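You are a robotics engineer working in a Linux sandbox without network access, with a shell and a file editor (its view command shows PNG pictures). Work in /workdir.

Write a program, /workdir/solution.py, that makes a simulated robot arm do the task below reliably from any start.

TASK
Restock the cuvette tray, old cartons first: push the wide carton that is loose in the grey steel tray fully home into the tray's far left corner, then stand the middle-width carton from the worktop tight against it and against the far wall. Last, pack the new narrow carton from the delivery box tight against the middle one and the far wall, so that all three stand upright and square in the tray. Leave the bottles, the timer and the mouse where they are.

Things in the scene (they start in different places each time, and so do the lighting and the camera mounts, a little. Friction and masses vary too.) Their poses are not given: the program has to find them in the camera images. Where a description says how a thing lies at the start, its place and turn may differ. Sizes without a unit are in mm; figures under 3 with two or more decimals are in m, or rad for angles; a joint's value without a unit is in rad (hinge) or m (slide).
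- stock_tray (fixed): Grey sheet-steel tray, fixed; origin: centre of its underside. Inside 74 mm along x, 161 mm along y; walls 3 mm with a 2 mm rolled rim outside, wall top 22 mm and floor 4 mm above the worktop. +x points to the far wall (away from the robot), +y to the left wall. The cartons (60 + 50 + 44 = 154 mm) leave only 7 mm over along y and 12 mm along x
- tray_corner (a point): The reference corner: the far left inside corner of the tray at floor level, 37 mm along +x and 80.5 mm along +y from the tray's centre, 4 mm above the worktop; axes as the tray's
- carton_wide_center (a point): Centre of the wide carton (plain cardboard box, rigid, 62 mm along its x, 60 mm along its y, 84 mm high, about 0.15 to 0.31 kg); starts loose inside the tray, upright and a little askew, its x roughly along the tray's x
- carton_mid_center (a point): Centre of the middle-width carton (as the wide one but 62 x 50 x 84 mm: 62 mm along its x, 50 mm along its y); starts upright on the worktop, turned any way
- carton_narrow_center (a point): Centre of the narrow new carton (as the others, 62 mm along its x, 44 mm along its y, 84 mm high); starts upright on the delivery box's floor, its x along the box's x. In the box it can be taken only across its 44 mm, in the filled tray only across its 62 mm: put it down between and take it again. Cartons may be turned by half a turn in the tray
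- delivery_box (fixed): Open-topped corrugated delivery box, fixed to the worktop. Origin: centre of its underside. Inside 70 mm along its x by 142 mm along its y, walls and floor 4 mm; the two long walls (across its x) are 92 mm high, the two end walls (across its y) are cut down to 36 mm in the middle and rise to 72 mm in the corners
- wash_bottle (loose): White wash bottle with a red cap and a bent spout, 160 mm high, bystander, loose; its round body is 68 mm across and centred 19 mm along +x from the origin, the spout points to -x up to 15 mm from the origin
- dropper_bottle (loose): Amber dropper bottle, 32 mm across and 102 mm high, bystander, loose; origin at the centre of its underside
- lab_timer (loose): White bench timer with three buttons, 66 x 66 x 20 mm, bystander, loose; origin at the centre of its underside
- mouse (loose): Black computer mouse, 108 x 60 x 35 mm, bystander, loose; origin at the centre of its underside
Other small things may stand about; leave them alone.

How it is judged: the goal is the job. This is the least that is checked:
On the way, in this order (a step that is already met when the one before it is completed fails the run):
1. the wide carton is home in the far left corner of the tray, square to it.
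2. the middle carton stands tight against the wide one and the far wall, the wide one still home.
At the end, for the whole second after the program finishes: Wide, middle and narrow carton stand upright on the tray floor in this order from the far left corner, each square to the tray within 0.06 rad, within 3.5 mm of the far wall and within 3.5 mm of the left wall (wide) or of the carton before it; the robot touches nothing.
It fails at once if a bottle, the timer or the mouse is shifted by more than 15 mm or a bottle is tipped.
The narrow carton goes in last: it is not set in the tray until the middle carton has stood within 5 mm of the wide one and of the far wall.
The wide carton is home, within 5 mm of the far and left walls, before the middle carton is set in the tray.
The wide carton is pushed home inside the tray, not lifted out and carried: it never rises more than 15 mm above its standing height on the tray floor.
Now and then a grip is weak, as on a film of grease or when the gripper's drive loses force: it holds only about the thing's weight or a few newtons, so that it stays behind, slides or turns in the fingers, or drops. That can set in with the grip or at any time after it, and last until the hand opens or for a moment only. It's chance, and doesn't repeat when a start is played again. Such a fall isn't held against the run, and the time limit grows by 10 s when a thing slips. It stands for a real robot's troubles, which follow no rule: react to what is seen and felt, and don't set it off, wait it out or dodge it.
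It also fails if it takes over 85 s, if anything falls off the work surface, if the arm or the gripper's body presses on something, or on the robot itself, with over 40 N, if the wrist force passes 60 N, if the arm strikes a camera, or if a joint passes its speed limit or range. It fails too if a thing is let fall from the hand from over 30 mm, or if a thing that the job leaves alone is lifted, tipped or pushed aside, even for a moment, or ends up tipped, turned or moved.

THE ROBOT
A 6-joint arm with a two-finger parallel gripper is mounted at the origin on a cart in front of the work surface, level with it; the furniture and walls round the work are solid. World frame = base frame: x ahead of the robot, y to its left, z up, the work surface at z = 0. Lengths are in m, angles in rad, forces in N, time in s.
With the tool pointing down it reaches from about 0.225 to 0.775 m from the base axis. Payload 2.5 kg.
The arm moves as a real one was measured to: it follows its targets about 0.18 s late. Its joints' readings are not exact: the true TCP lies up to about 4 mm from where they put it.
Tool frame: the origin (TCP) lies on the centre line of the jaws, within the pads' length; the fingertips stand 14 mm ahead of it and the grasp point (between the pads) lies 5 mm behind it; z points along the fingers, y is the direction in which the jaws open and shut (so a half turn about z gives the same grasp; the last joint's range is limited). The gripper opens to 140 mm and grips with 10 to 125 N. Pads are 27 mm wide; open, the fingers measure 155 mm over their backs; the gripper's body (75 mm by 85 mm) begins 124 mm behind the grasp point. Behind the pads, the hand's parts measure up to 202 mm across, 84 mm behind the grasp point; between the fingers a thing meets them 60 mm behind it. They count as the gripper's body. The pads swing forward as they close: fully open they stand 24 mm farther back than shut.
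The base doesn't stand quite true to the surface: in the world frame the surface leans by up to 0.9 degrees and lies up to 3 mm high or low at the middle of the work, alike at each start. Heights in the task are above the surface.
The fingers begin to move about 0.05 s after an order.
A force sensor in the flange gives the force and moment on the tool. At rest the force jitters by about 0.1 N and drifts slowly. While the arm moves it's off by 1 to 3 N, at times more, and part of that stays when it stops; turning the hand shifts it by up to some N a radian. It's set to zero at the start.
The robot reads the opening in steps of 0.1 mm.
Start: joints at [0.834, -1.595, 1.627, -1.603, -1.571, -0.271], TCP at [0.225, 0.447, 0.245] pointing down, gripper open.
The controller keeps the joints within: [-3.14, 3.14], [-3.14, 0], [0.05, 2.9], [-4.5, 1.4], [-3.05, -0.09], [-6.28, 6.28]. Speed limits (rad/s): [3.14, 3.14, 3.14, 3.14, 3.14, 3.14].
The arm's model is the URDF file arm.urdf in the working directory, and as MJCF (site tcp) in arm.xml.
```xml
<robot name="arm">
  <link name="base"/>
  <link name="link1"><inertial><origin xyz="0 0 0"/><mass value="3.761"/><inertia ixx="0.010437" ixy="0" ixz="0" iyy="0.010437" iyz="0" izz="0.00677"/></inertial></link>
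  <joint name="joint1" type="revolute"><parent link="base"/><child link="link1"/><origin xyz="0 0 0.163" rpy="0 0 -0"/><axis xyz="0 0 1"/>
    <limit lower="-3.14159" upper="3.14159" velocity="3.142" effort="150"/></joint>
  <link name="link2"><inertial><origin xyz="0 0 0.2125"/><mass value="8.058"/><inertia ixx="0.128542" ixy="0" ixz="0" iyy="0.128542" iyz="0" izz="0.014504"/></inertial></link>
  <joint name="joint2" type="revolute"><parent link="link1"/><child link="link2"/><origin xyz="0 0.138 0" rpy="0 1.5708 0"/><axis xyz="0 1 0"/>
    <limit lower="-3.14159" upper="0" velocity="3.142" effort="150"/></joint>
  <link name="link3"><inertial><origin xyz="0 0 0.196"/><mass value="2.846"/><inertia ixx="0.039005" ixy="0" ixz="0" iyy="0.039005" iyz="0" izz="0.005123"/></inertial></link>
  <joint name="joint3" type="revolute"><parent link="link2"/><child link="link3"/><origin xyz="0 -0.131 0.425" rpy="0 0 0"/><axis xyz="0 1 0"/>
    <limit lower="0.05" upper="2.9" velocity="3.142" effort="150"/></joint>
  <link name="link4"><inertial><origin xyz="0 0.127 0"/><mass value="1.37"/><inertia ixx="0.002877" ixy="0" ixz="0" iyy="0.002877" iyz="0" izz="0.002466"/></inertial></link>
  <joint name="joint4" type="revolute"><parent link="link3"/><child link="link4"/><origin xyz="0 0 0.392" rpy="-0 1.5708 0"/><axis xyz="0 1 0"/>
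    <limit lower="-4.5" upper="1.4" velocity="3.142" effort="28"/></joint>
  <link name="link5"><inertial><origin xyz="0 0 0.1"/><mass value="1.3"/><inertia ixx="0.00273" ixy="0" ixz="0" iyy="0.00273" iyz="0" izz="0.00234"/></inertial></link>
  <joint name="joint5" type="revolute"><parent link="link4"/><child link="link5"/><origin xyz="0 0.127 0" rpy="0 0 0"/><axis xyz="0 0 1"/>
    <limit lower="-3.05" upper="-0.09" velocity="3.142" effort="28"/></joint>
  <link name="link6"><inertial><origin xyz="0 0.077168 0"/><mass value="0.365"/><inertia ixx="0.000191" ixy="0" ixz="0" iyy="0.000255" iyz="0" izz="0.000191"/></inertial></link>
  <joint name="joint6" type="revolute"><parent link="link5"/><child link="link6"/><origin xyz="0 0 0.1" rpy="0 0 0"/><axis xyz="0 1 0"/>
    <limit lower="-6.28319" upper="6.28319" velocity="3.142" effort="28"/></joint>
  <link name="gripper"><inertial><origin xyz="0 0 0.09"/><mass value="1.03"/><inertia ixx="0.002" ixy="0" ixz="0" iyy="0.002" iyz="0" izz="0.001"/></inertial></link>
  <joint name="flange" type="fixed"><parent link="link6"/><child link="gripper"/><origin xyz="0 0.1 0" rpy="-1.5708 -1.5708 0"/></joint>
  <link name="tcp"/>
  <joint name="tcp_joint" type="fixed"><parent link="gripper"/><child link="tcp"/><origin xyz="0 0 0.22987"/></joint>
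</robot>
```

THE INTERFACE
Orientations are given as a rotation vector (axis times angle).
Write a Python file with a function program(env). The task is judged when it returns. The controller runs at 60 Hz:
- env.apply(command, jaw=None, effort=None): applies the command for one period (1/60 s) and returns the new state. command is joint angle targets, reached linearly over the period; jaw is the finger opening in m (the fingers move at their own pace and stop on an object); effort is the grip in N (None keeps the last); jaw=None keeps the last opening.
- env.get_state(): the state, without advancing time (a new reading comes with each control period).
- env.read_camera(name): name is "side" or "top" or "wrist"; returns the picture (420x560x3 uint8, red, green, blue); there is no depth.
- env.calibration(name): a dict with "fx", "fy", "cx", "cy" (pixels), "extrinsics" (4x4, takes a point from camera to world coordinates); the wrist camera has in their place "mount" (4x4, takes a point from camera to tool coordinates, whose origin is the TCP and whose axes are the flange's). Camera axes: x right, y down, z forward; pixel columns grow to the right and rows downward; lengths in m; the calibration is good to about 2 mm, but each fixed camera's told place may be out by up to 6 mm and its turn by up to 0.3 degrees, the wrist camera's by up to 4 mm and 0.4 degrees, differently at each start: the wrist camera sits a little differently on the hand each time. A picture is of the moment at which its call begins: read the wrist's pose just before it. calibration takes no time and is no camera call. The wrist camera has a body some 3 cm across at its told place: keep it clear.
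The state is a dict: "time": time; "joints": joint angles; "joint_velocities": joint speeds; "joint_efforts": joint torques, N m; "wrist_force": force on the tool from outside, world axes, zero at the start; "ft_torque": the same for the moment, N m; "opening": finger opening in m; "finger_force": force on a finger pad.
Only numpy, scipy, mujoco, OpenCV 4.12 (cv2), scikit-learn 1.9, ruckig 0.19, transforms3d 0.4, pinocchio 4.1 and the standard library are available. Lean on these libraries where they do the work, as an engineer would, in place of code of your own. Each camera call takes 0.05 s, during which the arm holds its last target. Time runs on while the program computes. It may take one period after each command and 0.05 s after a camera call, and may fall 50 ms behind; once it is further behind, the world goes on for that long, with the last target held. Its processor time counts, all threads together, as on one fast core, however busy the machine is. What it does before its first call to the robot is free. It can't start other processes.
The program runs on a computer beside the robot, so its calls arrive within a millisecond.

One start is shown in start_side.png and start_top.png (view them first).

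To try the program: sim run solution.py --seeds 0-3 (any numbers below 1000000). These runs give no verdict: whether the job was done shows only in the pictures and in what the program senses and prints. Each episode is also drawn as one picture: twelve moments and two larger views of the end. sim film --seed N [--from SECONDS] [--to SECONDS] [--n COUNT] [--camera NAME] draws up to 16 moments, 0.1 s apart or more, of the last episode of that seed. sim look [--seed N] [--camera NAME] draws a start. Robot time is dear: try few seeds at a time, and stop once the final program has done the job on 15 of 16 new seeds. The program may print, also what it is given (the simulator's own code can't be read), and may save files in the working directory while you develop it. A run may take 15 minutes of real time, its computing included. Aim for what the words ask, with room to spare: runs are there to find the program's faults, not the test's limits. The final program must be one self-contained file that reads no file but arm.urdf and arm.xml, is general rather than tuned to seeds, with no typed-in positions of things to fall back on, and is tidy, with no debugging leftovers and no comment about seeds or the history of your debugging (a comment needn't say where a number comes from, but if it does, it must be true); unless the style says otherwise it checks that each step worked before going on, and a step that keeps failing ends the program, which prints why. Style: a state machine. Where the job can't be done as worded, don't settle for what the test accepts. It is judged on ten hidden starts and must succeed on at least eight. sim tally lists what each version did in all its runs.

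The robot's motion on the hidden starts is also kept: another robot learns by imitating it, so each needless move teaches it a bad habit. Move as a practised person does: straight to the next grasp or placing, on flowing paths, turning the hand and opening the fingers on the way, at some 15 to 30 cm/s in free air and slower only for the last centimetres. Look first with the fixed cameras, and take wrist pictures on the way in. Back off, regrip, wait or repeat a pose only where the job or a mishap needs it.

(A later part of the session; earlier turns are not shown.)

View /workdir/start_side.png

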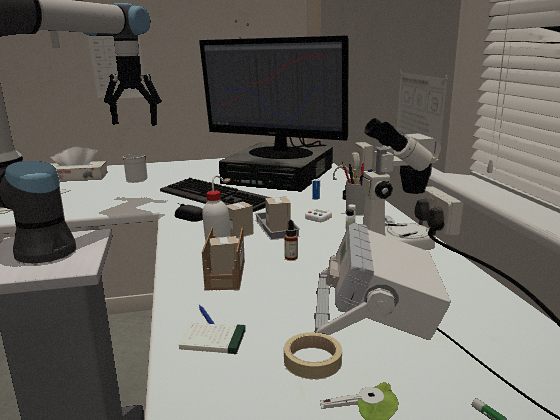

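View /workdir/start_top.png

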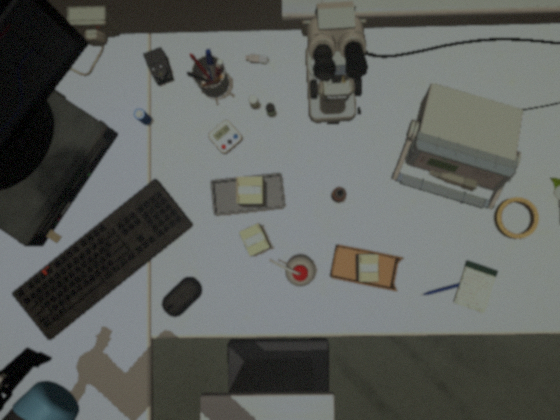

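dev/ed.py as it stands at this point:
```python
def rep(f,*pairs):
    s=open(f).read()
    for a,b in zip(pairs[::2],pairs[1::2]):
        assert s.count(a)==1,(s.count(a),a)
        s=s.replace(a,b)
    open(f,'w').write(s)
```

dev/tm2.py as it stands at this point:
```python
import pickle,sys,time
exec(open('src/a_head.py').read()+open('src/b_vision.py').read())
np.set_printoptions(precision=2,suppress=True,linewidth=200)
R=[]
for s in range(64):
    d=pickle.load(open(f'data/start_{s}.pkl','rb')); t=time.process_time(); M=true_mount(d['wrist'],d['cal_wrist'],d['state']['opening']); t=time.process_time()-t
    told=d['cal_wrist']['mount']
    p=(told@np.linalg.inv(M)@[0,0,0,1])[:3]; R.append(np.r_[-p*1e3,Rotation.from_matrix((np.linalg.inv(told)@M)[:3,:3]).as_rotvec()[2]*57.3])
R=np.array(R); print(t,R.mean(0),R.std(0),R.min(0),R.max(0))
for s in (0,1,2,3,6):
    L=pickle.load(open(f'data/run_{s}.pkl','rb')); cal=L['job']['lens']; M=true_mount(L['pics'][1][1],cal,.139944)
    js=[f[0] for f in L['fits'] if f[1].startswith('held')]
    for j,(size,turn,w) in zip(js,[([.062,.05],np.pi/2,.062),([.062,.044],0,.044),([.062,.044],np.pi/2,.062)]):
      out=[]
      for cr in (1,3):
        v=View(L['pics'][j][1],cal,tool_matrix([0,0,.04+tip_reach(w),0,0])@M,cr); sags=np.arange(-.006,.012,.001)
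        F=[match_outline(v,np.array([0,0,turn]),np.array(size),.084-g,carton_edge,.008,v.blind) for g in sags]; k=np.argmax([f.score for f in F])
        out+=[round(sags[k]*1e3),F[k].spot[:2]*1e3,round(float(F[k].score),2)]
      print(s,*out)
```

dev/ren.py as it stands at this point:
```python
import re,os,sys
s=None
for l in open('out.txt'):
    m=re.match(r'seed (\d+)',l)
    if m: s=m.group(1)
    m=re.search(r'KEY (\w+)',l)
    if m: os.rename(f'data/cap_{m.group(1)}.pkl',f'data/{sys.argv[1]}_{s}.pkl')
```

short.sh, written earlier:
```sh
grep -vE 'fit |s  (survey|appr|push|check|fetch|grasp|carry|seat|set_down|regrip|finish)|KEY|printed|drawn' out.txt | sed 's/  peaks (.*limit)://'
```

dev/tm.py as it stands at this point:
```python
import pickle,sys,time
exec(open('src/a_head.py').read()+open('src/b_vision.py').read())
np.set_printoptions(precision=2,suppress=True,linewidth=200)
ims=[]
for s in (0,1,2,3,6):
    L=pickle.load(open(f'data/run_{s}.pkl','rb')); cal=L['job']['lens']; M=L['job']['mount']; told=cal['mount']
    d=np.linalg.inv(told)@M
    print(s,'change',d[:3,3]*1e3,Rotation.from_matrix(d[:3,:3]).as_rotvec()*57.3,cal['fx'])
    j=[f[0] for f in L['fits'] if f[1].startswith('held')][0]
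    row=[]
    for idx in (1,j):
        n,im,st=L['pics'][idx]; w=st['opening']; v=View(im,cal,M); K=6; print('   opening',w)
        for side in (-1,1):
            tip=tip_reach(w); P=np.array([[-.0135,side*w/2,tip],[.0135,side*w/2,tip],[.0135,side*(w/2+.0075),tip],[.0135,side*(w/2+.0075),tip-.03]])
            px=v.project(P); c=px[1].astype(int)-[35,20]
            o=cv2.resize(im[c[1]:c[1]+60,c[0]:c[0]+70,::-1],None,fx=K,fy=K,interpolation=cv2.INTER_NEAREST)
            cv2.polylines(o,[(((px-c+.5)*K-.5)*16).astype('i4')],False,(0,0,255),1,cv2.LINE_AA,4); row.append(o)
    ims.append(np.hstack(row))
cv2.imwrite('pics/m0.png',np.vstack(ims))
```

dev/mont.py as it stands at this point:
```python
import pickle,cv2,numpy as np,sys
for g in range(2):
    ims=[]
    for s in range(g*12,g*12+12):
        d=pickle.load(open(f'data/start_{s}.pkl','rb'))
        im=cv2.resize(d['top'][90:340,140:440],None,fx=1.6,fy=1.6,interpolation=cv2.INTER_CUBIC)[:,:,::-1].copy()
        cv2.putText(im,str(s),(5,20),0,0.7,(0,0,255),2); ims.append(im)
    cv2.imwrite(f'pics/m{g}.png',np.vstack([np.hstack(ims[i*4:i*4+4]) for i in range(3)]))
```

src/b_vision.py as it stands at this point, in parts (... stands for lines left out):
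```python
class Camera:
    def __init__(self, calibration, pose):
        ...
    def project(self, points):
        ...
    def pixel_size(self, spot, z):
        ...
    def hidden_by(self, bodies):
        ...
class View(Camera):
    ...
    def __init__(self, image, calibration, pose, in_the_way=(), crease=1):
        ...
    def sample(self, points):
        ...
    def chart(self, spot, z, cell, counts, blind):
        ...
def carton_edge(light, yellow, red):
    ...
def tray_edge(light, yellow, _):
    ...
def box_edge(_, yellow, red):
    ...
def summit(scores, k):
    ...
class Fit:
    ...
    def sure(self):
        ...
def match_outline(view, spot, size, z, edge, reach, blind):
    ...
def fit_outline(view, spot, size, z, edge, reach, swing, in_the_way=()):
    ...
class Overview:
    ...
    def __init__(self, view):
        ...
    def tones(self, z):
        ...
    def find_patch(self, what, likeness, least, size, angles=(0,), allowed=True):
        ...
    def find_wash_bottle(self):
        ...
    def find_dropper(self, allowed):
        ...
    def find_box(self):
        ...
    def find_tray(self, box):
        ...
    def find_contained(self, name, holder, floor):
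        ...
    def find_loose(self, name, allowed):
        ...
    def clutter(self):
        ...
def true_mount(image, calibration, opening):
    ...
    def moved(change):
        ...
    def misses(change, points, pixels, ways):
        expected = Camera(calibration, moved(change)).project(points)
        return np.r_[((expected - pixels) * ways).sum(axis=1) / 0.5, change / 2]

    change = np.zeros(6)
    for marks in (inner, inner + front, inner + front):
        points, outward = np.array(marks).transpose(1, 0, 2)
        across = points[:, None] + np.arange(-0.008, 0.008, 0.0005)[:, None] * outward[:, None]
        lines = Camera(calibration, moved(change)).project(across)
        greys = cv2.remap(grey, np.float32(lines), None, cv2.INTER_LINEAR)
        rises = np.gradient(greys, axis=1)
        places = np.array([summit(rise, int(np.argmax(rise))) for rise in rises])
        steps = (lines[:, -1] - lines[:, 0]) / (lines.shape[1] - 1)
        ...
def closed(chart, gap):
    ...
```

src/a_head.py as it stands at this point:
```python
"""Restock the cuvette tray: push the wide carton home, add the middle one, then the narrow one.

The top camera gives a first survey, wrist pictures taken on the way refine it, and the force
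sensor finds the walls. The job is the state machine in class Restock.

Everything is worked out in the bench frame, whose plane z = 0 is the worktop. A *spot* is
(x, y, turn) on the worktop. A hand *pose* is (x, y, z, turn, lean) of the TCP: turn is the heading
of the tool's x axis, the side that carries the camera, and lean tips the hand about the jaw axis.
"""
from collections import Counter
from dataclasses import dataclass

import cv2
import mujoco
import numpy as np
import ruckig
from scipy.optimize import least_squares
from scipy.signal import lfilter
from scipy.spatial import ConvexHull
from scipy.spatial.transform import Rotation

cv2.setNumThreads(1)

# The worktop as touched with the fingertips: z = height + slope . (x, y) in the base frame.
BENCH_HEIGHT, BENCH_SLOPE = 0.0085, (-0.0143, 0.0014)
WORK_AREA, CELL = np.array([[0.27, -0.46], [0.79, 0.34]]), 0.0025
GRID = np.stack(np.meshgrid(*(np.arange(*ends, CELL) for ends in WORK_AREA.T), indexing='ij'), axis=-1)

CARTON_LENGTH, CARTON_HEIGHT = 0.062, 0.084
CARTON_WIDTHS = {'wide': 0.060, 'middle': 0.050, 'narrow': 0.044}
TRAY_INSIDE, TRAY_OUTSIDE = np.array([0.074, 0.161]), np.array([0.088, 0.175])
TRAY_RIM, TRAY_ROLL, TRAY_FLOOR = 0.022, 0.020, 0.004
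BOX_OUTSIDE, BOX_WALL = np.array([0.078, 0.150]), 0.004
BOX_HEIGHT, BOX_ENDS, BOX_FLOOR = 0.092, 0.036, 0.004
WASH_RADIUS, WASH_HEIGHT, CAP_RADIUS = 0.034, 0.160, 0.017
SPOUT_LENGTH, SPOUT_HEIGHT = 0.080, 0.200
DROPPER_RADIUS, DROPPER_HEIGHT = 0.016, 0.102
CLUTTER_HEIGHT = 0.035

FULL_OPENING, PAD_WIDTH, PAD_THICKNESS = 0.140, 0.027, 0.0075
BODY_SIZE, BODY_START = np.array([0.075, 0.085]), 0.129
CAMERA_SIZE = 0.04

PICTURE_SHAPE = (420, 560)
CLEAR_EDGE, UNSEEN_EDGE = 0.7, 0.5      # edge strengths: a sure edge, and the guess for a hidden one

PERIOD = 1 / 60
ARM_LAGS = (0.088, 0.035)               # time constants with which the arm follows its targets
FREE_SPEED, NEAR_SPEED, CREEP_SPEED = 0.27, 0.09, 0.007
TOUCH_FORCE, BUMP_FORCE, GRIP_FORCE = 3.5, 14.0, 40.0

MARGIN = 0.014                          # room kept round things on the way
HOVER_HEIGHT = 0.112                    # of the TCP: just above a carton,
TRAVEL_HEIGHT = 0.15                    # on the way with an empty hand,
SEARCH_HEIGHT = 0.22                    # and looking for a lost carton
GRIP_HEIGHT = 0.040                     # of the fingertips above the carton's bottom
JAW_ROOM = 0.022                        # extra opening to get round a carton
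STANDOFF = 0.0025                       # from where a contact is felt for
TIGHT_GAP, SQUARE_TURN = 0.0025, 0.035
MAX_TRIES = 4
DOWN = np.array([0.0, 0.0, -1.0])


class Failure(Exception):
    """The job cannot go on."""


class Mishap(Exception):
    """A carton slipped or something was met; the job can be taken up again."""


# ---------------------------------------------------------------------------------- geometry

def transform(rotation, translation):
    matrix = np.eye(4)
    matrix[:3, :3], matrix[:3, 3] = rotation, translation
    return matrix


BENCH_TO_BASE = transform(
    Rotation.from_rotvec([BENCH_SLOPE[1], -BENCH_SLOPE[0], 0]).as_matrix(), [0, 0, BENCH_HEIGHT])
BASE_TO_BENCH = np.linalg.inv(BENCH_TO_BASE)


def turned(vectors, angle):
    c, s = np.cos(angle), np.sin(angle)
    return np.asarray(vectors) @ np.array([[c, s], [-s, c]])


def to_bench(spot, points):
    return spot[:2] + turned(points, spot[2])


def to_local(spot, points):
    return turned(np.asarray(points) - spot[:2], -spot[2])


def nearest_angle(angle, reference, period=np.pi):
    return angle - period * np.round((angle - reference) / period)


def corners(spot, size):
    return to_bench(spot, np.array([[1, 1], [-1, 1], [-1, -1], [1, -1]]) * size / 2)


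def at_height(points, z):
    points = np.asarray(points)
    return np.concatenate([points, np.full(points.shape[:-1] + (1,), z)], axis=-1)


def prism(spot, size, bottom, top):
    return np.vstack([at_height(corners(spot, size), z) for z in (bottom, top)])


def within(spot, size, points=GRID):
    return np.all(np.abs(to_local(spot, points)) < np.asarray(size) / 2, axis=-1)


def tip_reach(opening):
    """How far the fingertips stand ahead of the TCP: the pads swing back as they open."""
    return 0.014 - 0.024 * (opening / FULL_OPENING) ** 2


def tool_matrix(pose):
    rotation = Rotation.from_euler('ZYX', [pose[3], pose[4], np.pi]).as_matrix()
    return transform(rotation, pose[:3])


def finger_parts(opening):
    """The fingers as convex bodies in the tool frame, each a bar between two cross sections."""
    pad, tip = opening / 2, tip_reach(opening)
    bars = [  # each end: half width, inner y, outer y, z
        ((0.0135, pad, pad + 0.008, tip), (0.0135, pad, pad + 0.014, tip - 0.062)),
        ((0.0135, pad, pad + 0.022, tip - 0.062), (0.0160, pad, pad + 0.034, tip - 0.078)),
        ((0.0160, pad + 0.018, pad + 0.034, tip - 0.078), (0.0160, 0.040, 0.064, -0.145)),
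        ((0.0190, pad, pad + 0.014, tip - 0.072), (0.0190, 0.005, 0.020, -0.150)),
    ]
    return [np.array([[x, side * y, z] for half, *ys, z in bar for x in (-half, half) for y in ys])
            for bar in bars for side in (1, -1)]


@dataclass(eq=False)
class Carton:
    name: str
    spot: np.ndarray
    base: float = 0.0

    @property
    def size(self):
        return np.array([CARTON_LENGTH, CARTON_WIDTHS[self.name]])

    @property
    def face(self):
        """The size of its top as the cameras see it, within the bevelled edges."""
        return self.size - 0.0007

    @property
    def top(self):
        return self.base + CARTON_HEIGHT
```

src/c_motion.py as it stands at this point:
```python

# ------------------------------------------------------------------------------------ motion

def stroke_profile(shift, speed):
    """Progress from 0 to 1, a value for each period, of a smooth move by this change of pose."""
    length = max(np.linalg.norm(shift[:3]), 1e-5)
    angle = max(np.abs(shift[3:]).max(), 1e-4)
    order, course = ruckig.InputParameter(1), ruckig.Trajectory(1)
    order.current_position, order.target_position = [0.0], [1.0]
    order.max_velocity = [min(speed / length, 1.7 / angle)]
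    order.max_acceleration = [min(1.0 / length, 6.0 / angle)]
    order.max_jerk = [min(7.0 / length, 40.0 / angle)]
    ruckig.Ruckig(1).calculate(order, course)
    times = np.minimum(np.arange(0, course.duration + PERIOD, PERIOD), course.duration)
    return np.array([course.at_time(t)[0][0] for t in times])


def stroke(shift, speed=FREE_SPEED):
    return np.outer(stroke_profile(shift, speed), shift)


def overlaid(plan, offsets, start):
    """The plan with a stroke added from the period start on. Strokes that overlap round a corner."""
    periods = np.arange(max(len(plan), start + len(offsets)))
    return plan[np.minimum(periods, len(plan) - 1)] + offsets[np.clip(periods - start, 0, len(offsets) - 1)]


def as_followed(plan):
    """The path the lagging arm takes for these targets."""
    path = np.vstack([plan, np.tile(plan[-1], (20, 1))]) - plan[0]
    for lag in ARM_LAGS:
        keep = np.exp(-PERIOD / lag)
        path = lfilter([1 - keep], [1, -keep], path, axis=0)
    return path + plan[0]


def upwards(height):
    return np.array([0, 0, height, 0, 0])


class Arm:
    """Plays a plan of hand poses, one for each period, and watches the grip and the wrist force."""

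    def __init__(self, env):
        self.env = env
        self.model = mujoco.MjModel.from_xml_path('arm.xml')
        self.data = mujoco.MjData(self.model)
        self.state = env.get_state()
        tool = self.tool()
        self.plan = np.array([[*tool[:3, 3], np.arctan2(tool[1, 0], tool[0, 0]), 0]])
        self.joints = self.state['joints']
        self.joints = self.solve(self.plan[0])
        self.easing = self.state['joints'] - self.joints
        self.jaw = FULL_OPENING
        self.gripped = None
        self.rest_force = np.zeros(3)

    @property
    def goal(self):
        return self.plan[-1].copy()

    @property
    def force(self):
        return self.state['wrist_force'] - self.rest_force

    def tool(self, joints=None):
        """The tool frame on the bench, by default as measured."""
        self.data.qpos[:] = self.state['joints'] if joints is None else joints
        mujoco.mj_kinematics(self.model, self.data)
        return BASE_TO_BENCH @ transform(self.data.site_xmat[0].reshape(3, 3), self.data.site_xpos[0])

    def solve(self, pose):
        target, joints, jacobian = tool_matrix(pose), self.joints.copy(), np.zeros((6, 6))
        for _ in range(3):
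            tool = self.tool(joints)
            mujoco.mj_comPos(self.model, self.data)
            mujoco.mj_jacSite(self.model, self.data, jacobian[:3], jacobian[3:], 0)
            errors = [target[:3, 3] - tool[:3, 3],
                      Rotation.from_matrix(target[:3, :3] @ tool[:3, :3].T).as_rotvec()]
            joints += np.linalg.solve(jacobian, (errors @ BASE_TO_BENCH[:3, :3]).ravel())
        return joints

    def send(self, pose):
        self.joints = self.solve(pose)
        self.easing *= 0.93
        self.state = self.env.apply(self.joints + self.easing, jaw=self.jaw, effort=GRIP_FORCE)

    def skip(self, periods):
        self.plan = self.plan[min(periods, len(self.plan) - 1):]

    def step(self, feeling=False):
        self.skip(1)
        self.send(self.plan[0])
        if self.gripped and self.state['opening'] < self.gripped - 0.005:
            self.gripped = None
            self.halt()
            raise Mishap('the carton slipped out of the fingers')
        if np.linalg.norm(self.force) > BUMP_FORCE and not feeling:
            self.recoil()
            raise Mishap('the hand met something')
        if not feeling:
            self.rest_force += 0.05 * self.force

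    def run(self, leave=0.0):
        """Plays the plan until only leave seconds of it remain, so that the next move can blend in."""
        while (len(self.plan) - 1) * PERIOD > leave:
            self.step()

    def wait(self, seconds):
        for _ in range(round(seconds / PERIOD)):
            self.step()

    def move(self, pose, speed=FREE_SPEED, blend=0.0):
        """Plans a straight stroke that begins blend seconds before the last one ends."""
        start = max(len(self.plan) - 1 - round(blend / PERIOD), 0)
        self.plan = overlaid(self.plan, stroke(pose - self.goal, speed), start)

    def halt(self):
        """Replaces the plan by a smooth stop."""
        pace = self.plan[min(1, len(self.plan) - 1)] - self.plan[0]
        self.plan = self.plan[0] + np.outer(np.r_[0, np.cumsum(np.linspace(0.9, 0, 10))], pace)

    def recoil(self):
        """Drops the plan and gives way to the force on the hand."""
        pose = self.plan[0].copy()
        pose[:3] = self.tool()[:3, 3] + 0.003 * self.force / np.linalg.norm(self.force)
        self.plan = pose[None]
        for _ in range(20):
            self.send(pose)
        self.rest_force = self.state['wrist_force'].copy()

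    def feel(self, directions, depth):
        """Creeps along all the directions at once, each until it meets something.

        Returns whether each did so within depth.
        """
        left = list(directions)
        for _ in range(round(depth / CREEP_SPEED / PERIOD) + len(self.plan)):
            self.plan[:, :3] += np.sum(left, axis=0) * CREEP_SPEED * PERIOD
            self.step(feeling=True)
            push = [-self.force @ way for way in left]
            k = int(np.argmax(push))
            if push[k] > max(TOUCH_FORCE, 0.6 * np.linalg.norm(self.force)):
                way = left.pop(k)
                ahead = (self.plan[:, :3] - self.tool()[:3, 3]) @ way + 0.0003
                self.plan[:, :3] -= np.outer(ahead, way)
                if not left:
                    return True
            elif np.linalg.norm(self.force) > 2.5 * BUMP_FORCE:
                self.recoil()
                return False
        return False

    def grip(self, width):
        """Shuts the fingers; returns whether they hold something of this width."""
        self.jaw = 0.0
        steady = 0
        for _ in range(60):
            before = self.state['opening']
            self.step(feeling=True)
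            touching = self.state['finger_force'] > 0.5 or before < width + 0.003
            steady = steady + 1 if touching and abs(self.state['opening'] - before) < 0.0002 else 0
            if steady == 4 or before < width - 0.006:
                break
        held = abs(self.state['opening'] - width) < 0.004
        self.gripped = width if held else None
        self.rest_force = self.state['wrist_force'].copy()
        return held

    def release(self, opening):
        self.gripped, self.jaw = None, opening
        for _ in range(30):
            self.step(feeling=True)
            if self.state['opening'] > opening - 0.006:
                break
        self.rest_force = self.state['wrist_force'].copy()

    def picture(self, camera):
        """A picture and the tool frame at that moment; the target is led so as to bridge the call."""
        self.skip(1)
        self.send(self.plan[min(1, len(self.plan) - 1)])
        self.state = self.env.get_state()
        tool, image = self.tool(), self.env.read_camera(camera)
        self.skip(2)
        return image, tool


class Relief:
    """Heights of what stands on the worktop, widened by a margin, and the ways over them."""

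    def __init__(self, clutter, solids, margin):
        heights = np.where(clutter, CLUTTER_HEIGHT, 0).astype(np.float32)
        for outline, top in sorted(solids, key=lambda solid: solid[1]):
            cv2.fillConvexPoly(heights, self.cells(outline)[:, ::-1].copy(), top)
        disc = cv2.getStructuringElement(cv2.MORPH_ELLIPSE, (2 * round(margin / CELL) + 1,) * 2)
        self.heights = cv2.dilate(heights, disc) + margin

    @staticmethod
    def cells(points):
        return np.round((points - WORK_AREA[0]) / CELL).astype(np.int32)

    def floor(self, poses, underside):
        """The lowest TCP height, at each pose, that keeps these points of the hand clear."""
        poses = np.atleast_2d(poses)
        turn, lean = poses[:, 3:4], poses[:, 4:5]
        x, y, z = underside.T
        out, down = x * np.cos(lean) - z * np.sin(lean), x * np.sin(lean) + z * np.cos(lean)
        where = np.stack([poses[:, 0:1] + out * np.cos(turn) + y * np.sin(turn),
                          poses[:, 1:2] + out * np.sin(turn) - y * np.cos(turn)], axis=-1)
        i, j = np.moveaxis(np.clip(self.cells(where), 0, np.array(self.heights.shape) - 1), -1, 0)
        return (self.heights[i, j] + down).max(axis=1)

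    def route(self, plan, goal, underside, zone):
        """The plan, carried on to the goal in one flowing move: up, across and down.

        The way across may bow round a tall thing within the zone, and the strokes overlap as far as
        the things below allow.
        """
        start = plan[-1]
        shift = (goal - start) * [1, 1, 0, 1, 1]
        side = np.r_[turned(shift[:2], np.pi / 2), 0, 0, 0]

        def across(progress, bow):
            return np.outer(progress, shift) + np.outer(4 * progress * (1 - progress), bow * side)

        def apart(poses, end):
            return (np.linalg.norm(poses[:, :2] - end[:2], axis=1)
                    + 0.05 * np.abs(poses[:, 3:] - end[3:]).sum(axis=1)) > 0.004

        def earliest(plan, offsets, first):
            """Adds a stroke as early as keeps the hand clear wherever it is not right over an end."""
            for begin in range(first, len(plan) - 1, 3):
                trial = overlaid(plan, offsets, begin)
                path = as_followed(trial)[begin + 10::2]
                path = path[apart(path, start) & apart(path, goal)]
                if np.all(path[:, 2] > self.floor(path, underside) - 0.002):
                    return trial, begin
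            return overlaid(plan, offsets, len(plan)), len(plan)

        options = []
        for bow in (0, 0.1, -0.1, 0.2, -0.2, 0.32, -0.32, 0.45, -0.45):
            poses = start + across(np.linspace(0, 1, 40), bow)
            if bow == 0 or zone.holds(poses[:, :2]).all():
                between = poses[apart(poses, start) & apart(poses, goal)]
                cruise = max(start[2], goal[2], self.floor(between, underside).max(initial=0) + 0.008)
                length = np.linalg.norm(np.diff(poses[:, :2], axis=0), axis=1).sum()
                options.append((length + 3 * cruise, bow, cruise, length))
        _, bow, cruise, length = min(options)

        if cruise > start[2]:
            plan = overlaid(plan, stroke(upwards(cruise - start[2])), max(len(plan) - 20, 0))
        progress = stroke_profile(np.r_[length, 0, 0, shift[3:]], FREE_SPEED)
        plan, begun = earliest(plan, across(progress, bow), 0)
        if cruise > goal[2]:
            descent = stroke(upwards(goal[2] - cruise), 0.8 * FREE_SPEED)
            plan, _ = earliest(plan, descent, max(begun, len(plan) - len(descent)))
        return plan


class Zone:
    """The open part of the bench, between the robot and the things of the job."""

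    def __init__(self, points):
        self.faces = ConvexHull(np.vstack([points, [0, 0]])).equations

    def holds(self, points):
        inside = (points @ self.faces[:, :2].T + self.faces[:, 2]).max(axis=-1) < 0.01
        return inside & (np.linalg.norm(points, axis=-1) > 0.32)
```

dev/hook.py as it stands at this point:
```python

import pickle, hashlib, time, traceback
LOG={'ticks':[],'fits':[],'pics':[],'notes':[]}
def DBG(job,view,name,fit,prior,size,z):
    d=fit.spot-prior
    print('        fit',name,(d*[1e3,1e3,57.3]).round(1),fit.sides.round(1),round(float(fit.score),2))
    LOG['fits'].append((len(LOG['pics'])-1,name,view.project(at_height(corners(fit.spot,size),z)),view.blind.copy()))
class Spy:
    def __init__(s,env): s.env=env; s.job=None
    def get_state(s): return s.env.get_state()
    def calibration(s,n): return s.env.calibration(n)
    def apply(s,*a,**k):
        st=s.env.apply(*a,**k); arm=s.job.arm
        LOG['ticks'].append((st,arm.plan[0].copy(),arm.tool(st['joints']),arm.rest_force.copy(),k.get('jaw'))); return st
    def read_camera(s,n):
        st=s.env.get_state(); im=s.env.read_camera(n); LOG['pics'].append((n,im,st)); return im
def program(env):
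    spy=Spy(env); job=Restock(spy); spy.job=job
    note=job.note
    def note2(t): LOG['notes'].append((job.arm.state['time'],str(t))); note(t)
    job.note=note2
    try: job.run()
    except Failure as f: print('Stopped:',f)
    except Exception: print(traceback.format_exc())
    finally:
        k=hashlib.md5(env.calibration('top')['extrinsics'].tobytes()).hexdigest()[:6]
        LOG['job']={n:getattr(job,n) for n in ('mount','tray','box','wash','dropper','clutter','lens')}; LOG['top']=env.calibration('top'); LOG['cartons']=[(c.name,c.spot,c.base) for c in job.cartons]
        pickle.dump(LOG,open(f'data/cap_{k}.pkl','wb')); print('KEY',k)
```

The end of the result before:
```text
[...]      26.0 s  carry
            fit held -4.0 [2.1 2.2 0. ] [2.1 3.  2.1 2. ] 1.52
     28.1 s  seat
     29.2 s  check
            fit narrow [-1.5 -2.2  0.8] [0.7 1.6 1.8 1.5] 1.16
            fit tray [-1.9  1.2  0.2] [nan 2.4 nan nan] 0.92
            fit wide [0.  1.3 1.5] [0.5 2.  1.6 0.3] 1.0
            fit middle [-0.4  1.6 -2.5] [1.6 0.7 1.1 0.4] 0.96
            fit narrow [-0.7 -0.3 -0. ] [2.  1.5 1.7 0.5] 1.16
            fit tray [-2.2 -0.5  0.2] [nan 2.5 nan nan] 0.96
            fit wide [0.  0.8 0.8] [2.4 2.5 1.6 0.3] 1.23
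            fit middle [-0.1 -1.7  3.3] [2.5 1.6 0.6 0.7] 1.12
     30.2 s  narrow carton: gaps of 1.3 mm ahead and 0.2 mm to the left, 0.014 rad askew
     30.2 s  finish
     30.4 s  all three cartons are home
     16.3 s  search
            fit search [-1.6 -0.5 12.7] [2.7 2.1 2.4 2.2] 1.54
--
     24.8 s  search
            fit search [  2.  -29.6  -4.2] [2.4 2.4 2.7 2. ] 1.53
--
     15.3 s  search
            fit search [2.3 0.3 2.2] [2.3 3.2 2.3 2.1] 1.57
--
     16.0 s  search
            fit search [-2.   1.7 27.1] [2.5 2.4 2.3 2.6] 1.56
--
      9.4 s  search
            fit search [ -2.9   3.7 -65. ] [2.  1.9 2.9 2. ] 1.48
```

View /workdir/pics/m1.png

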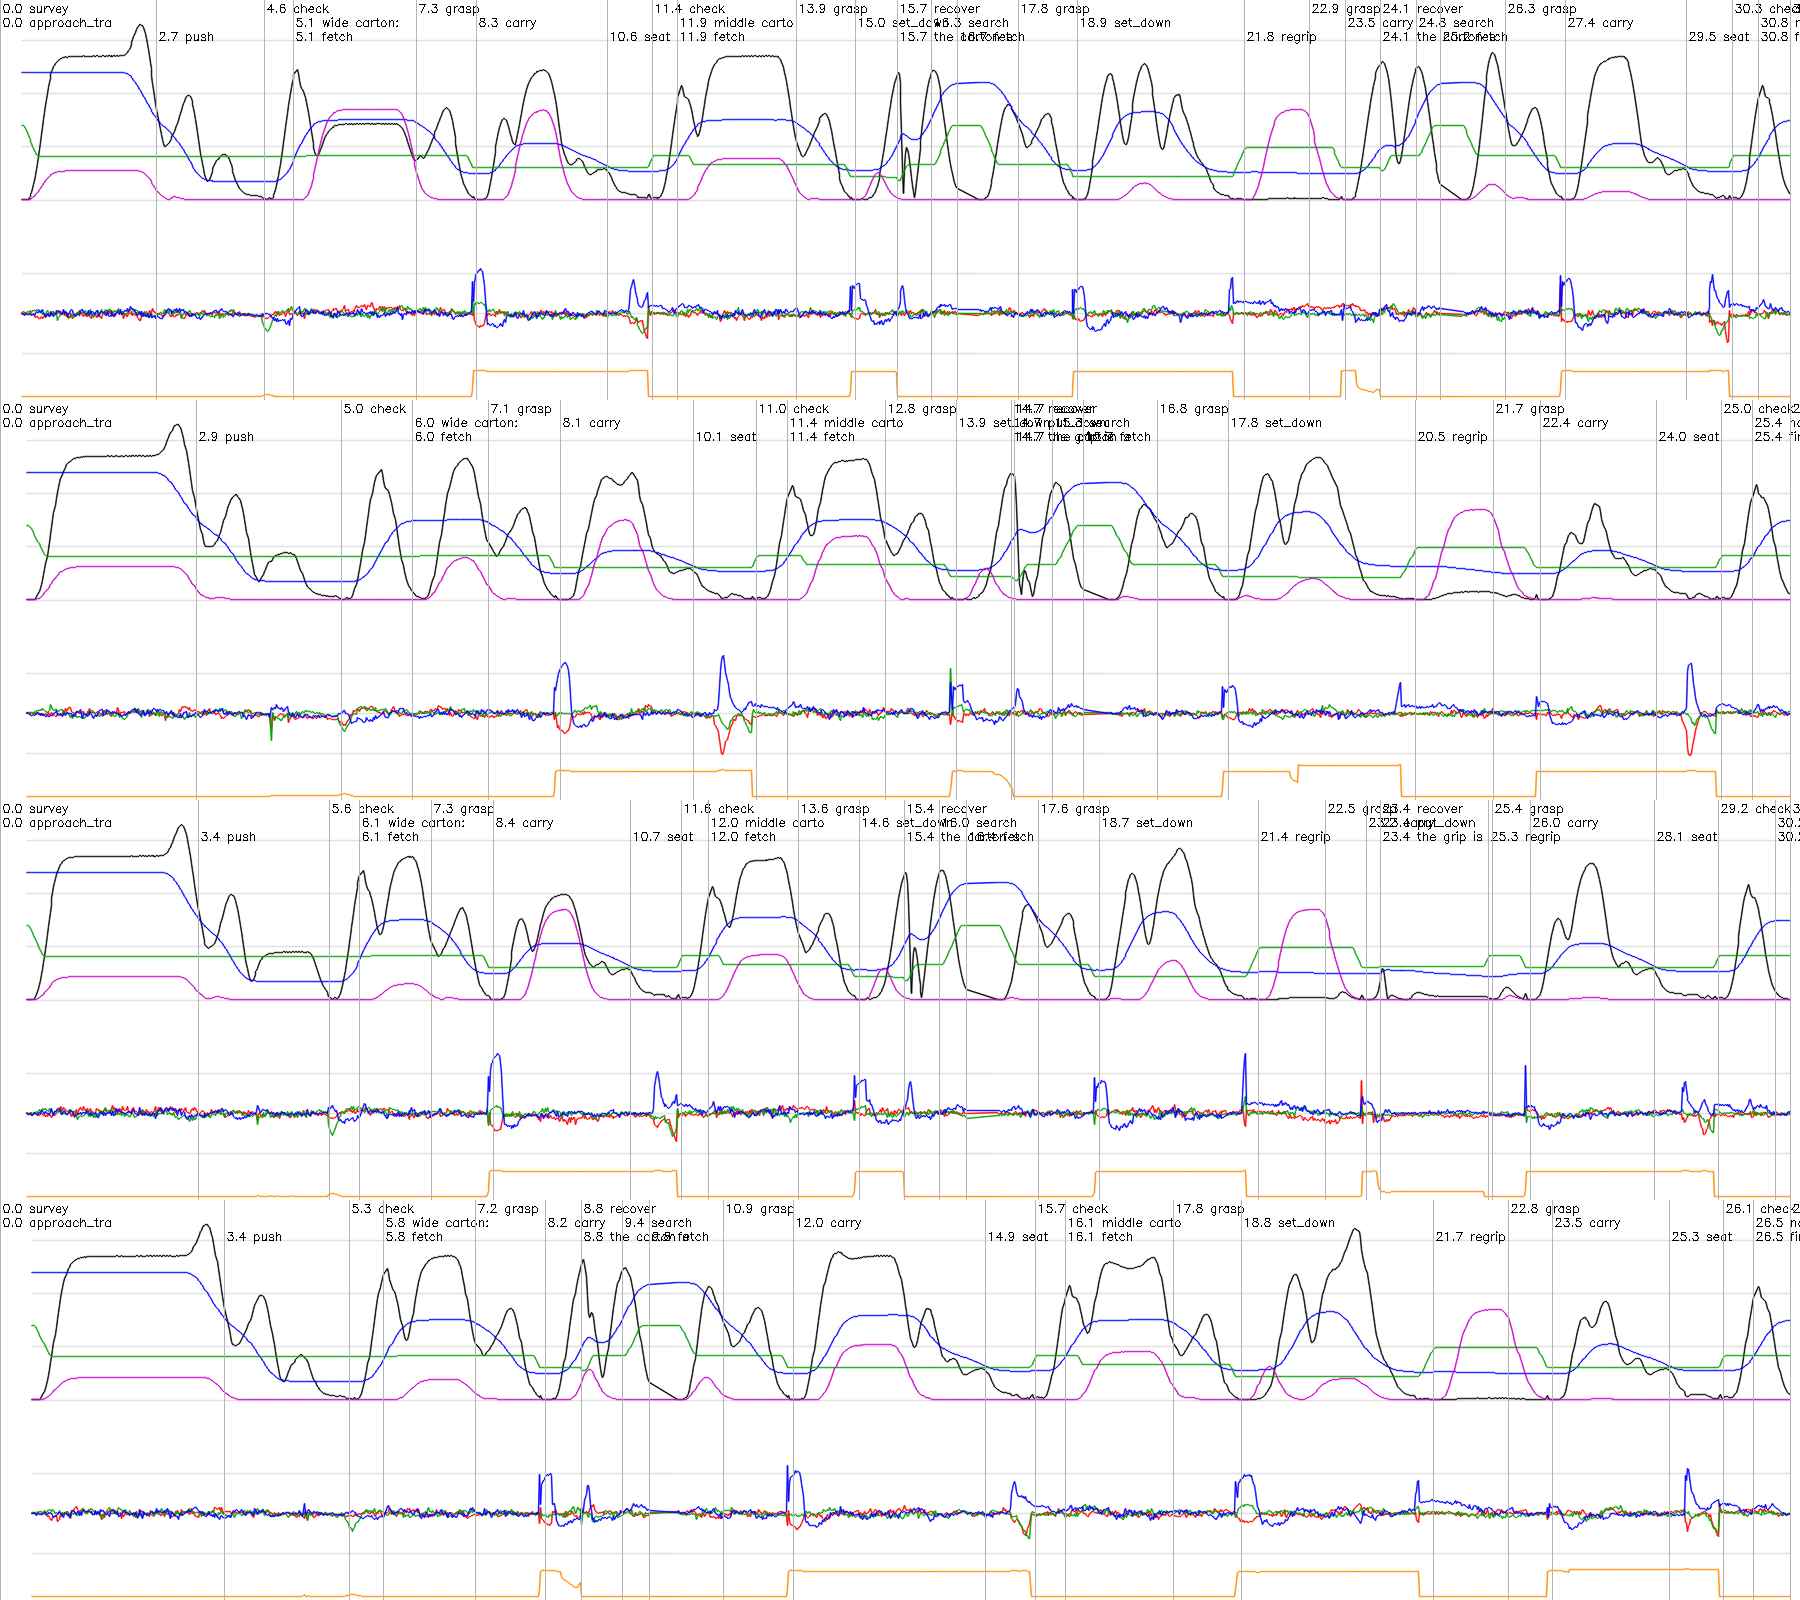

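```bash
cd /workdir; cat > dev/tm.py <<'E'
import pickle,sys,time
exec(open('src/a_head.py').read()+open('src/b_vision.py').read())
np.set_printoptions(precision=2,suppress=True,linewidth=200)
ims=[]
for s in range(64):
    d=pickle.load(open(f'data/start_{s}.pkl','rb')); im=d['wrist']; cal=d['cal_wrist']; w=.139944; M=true_mount(im,cal,w); v=Camera(cal,M); K=3
    for side in (-1,1):
        tip=tip_reach(w); P=np.array([[-.0135,side*w/2,tip],[.0135,side*w/2,tip],[.0135,side*(w/2+.0075),tip],[.0135,side*(w/2+.0075),tip-.02]])
        px=v.project(P); c=px[1].astype(int)-[20-side*5,10]
        o=cv2.resize(im[c[1]:c[1]+50,c[0]:c[0]+40,::-1],None,fx=K,fy=K,interpolation=cv2.INTER_NEAREST)
        cv2.polylines(o,[(((px-c+.5)*K-.5)*16).astype('i4')],False,(0,0,255),1,cv2.LINE_AA,4)
        if side<0: cv2.putText(o,str(s),(2,14),0,.5,(255,0,0),2)
        ims.append(o)
cv2.imwrite('pics/m0.png',np.vstack([np.hstack(ims[i:i+16]) for i in range(0,128,16)]))
for s in range(24):
    L=pickle.load(open(f'data/run_{s}.pkl','rb')); T=L['ticks']
    f=np.array([k[0]['finger_force'] for k in T]); j=np.array([k[4] for k in T]); o=np.array([k[0]['opening'] for k in T])
    g=(o-j>.004)&(np.abs(np.gradient(o))<1e-4)&(f>0); g=g&np.roll(g,4)&np.roll(g,-4); print(s,f[g].min().round(1),f[g].max().round(1),[x[1] for x in L['fits'] if x[1].startswith('held')])
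E
python dev/tm.py
```

View /workdir/pics/m0.png

```text
0 40.4 41.4 ['held 1.6']
1 39.5 41.1 ['held 4.2', 'held 3.2', 'held 3.6']
2 39.0 41.6 ['held 4.8', 'held 4.2', 'held 5.1']
3 39.5 41.6 ['held 0.9', 'held 0.3', 'held 0.4']
4 39.3 41.3 ['held 2.0', 'held 0.0', 'held 2.0']
5 39.4 41.5 ['held 2.0', 'held 2.0', 'held 2.0']
6 39.4 41.6 ['held 2.0', 'held 2.0', 'held 0.0']
7 39.5 41.4 ['held 2.0', 'held 2.0', 'held 2.0']
8 39.6 41.4 ['held 2.0', 'held 2.0', 'held 2.0']
9 38.8 41.2 ['held 2.0', 'held 2.0', 'held 2.0']
10 5.0 41.8 ['held 2.0', 'held 0.0', 'held 0.0']
11 39.5 41.5 ['held 2.0', 'held 0.0', 'held 2.0']
12 39.0 41.3 ['held 0.0', 'held 0.0', 'held 0.0']
13 39.5 41.3 ['held 2.0', 'held 2.0', 'held 2.0']
14 39.3 41.2 ['held 2.0', 'held 0.0', 'held 0.0']
15 39.5 41.0 ['held 2.0', 'held 0.0', 'held 0.0']
16 4.5 26.4 ['held 2.0', 'held 0.0', 'held 2.0']
17 24.6 26.3 ['held 0.0', 'held 2.0', 'held 0.0']
18 23.3 27.5 ['held 0.0', 'held 4.0', 'held 0.0']
19 14.9 31.1 ['held 0.0', 'held 14.0', 'held 0.0']
20 4.5 26.1 ['held -4.0', 'held -4.0', 'held 2.0', 'held -4.0']
21 25.0 26.2 ['held 2.0', 'held 0.0', 'held 0.0']
22 11.9 27.8 ['held 2.0', 'held 2.0', 'held 4.0']
23 24.7 26.2 ['held 2.0', 'held 0.0', 'held 0.0']
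```

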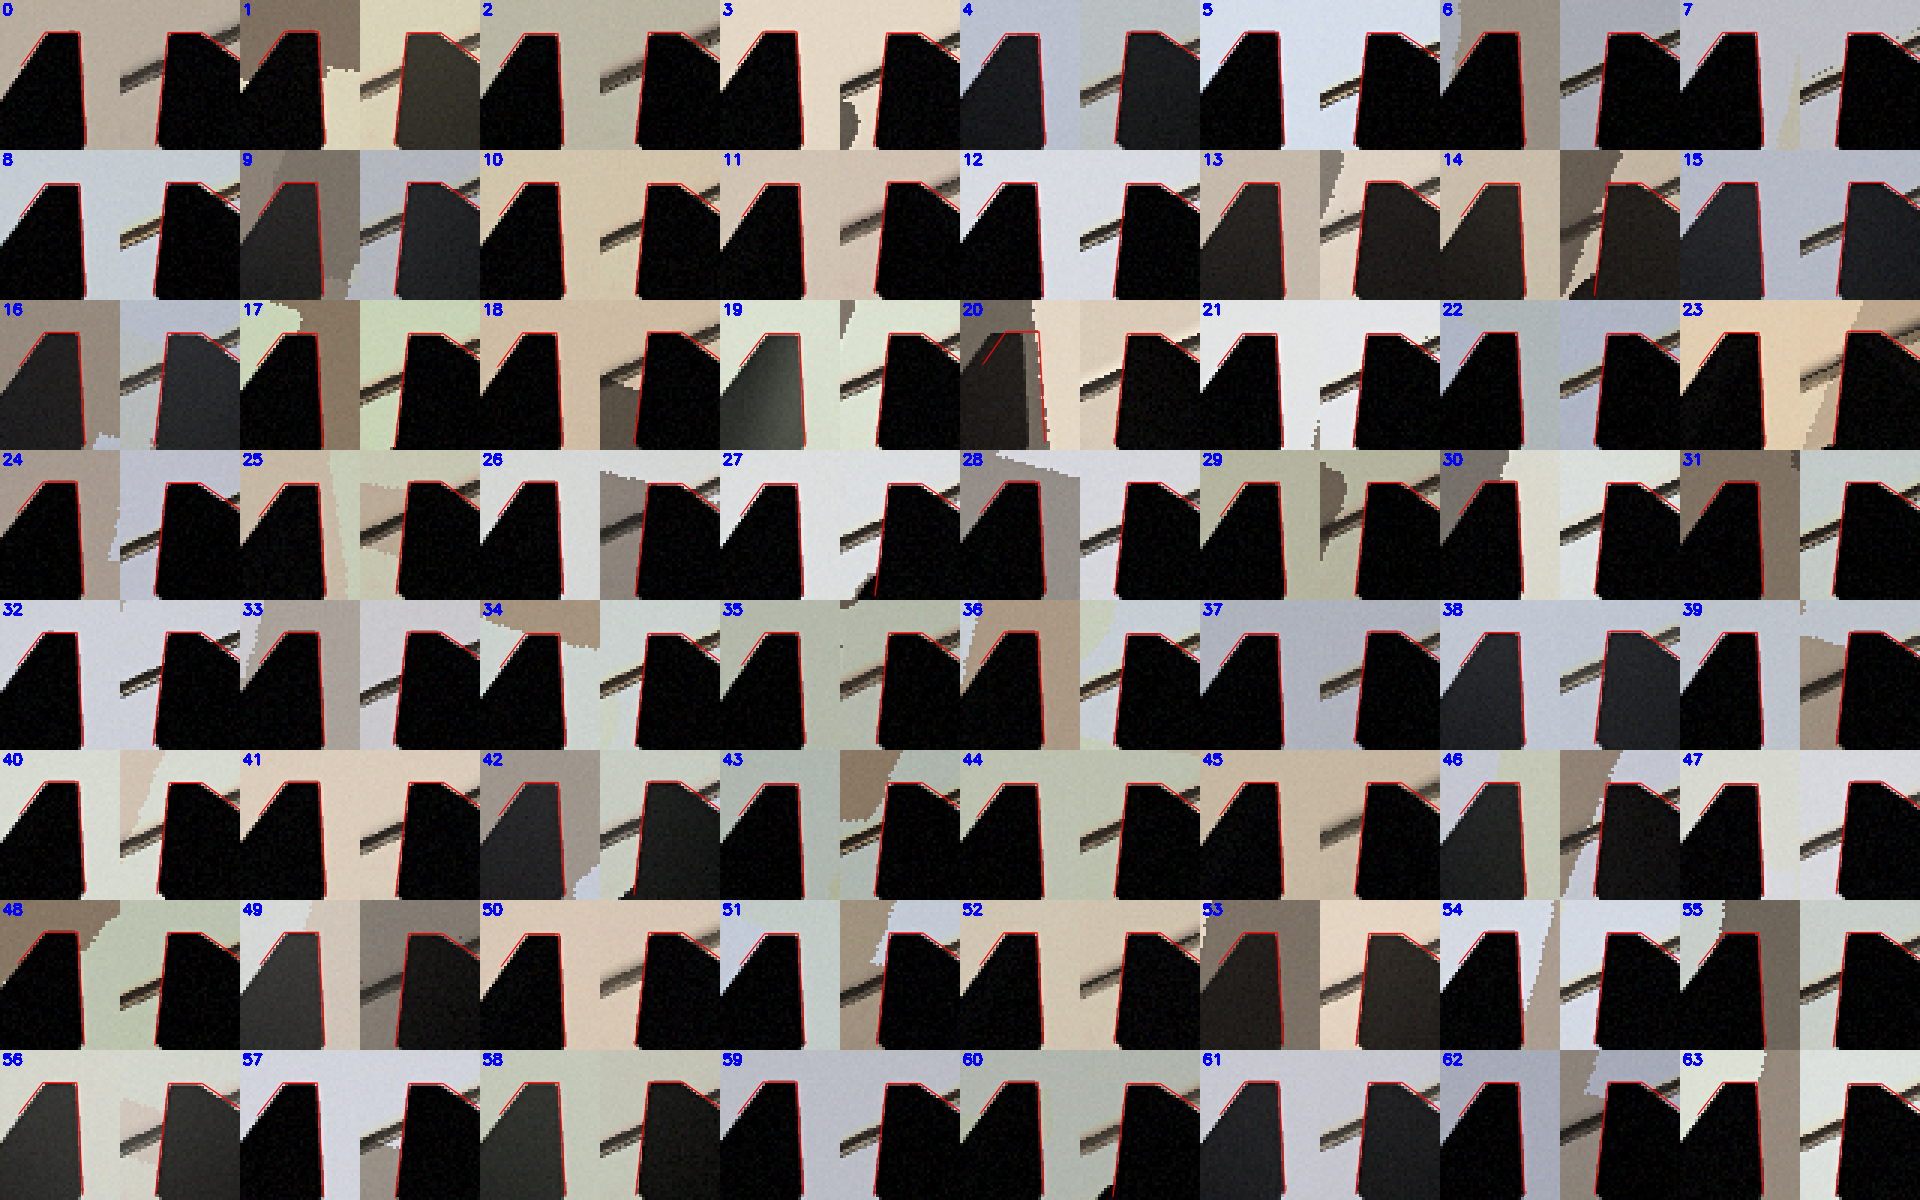

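```bash
cd /workdir; python - <<'E'
import sys; sys.path.insert(0,'dev'); from ed import rep
rep('src/b_vision.py',
'''        rises = np.gradient(greys, axis=1)
        places = np.array([summit(rise, int(np.argmax(rise))) for rise in rises])
''','''        off_finger = np.minimum(greys, greys.min(axis=1, keepdims=True) + 40)
        leaving = maximum_filter1d(np.gradient(off_finger, axis=1), 3, axis=1) > 8
        rises = np.gradient(greys, axis=1) * leaving
        places = np.array([summit(rise, int(np.argmax(rise))) for rise in rises])
''')
rep('src/a_head.py',"from scipy.optimize","from scipy.ndimage import maximum_filter1d\nfrom scipy.optimize")
rep('src/c_motion.py',"plan, begun = earliest(plan, across(progress, bow), 0)","lifted = int(np.argmax(plan[:, 2] >= min(start[2] + 0.012, cruise - 0.001)))\n        plan, begun = earliest(plan, across(progress, bow), lifted if cruise > start[2] else 0)")
rep('dev/hook.py','''    def apply(s,*a,**k):
        st=s.env.apply(*a,**k); arm=s.job.arm
''','''    def apply(s,*a,**k):
        arm=s.job.arm; now=arm.state['time']; fake=None
        if DROP:
            name,nth,delay,dur=DROP; ts=[t for t,n in LOG['notes'] if n==name]
            if len(ts)>nth and 0<now-ts[nth]-delay<dur and arm.gripped:
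                k=dict(k,jaw=arm.gripped+0.001); fake=arm.gripped-(0.006 if now-ts[nth]-delay>0.11 else 0.0006)
        st=s.env.apply(*a,**k)
        if fake: st=dict(st,opening=fake,finger_force=25.)
''',"LOG={","DROP=None\nLOG={")
E
python dev/tm2.py | head -1
cat > dev/drop.sh <<'E'
cd /workdir; cat src/*.py dev/hook.py | sed "s/^DROP=None/DROP=$2/" > dev/run.py; sim run dev/run.py --seeds $1 > out.txt 2>&1; python dev/ren.py run; bash dev/short.sh; grep -E 'search \[|picture' out.txt
E
bash dev/drop.sh 24 "('set_down',0,1.35,.3)"; bash dev/drop.sh 25 "('set_down',0,1.65,.3)";  bash dev/drop.sh 26 "('carry',0,1.0,.3)"
```

```text
0.012744285000000133 [ 0.03  0.22 -0.7  -0.03] [1.9  1.51 1.78 0.13] [-3.59 -3.35 -4.05 -0.29] [3.52 3.69 2.55 0.21]
seed 24: ran (24.46 s, 0.46 s of it while the program computed)
 {'wrist_N': 11.84, 'joint_speed': 0.56}
      5.2 s  wide carton: gaps of -0.0 mm ahead and -0.5 mm to the left, 0.000 rad askew
     11.1 s  middle carton: gaps of 0.3 mm ahead and 0.0 mm to the left, 0.002 rad askew
     15.5 s  the carton slipped out of the fingers
     15.5 s  recover
     15.9 s  search
     22.6 s  narrow carton: gaps of 0.1 mm ahead and -0.7 mm to the left, 0.009 rad askew
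     23.1 s  all three cartons are home
1 run
            fit search [19.5 22.3 -7. ] [2.6 2.1 2.5 2.2] 1.53
seed 24 drawn, picture: /workdir/pics/film_97_24.png
seed 25: ran (26.14 s, 0.51 s of it while the program computed)
 {'wrist_N': 14.97, 'joint_speed': 0.54}
      6.1 s  wide carton: gaps of -0.0 mm ahead and -0.5 mm to the left, 0.004 rad askew
     12.3 s  middle carton: gaps of 0.6 mm ahead and -0.0 mm to the left, 0.007 rad askew
     17.1 s  the carton slipped out of the fingers
     17.1 s  recover
     17.7 s  search
     24.3 s  narrow carton: gaps of 0.1 mm ahead and -0.5 mm to the left, 0.006 rad askew
     24.8 s  all three cartons are home
1 run
            fit search [11.2 -3.2  6.9] [1.8 2.5 1.9 1.8] 1.42
seed 25 drawn, picture: /workdir/pics/film_98_25.png
seed 26: ran (33.82 s, 1.26 s of it while the program computed)
 {'wrist_N': 16.22, 'joint_speed': 0.54}
      6.2 s  wide carton: gaps of 0.9 mm ahead and -0.5 mm to the left, 0.012 rad askew
      9.8 s  the carton slipped out of the fingers
      9.8 s  recover
     10.4 s  search
     14.1 s  the hand met something
     14.1 s  recover
     14.1 s  put_down
     14.1 s  the carton slipped out of the fingers
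     14.1 s  recover
     14.7 s  search
     20.8 s  middle carton: gaps of 0.0 mm ahead and 1.3 mm to the left, 0.003 rad askew
     31.9 s  narrow carton: gaps of 0.0 mm ahead and -0.3 mm to the left, 0.021 rad askew
     32.5 s  all three cartons are home
1 run
            fit search [ -4.1  -8.3 -13.7] [1.6 1.8 2.8 2.1] 1.43
            fit search [-9.  -9.4  8.9] [1.7 2.3 2.2 1.7] 1.41
seed 26 drawn, picture: /workdir/pics/film_99_26.png
Traceback (most recent call last):
  File "/workdir/dev/tm2.py", line 16, in <module>
    v=View(L['pics'][j][1],cal,tool_matrix([0,0,.04+tip_reach(w),0,0])@M,cr); sags=np.arange(-.006,.012,.001)
  File "<string>", line 200, in __init__
  File "<string>", line 182, in hidden_by
TypeError: 'int' object is not iterable
```

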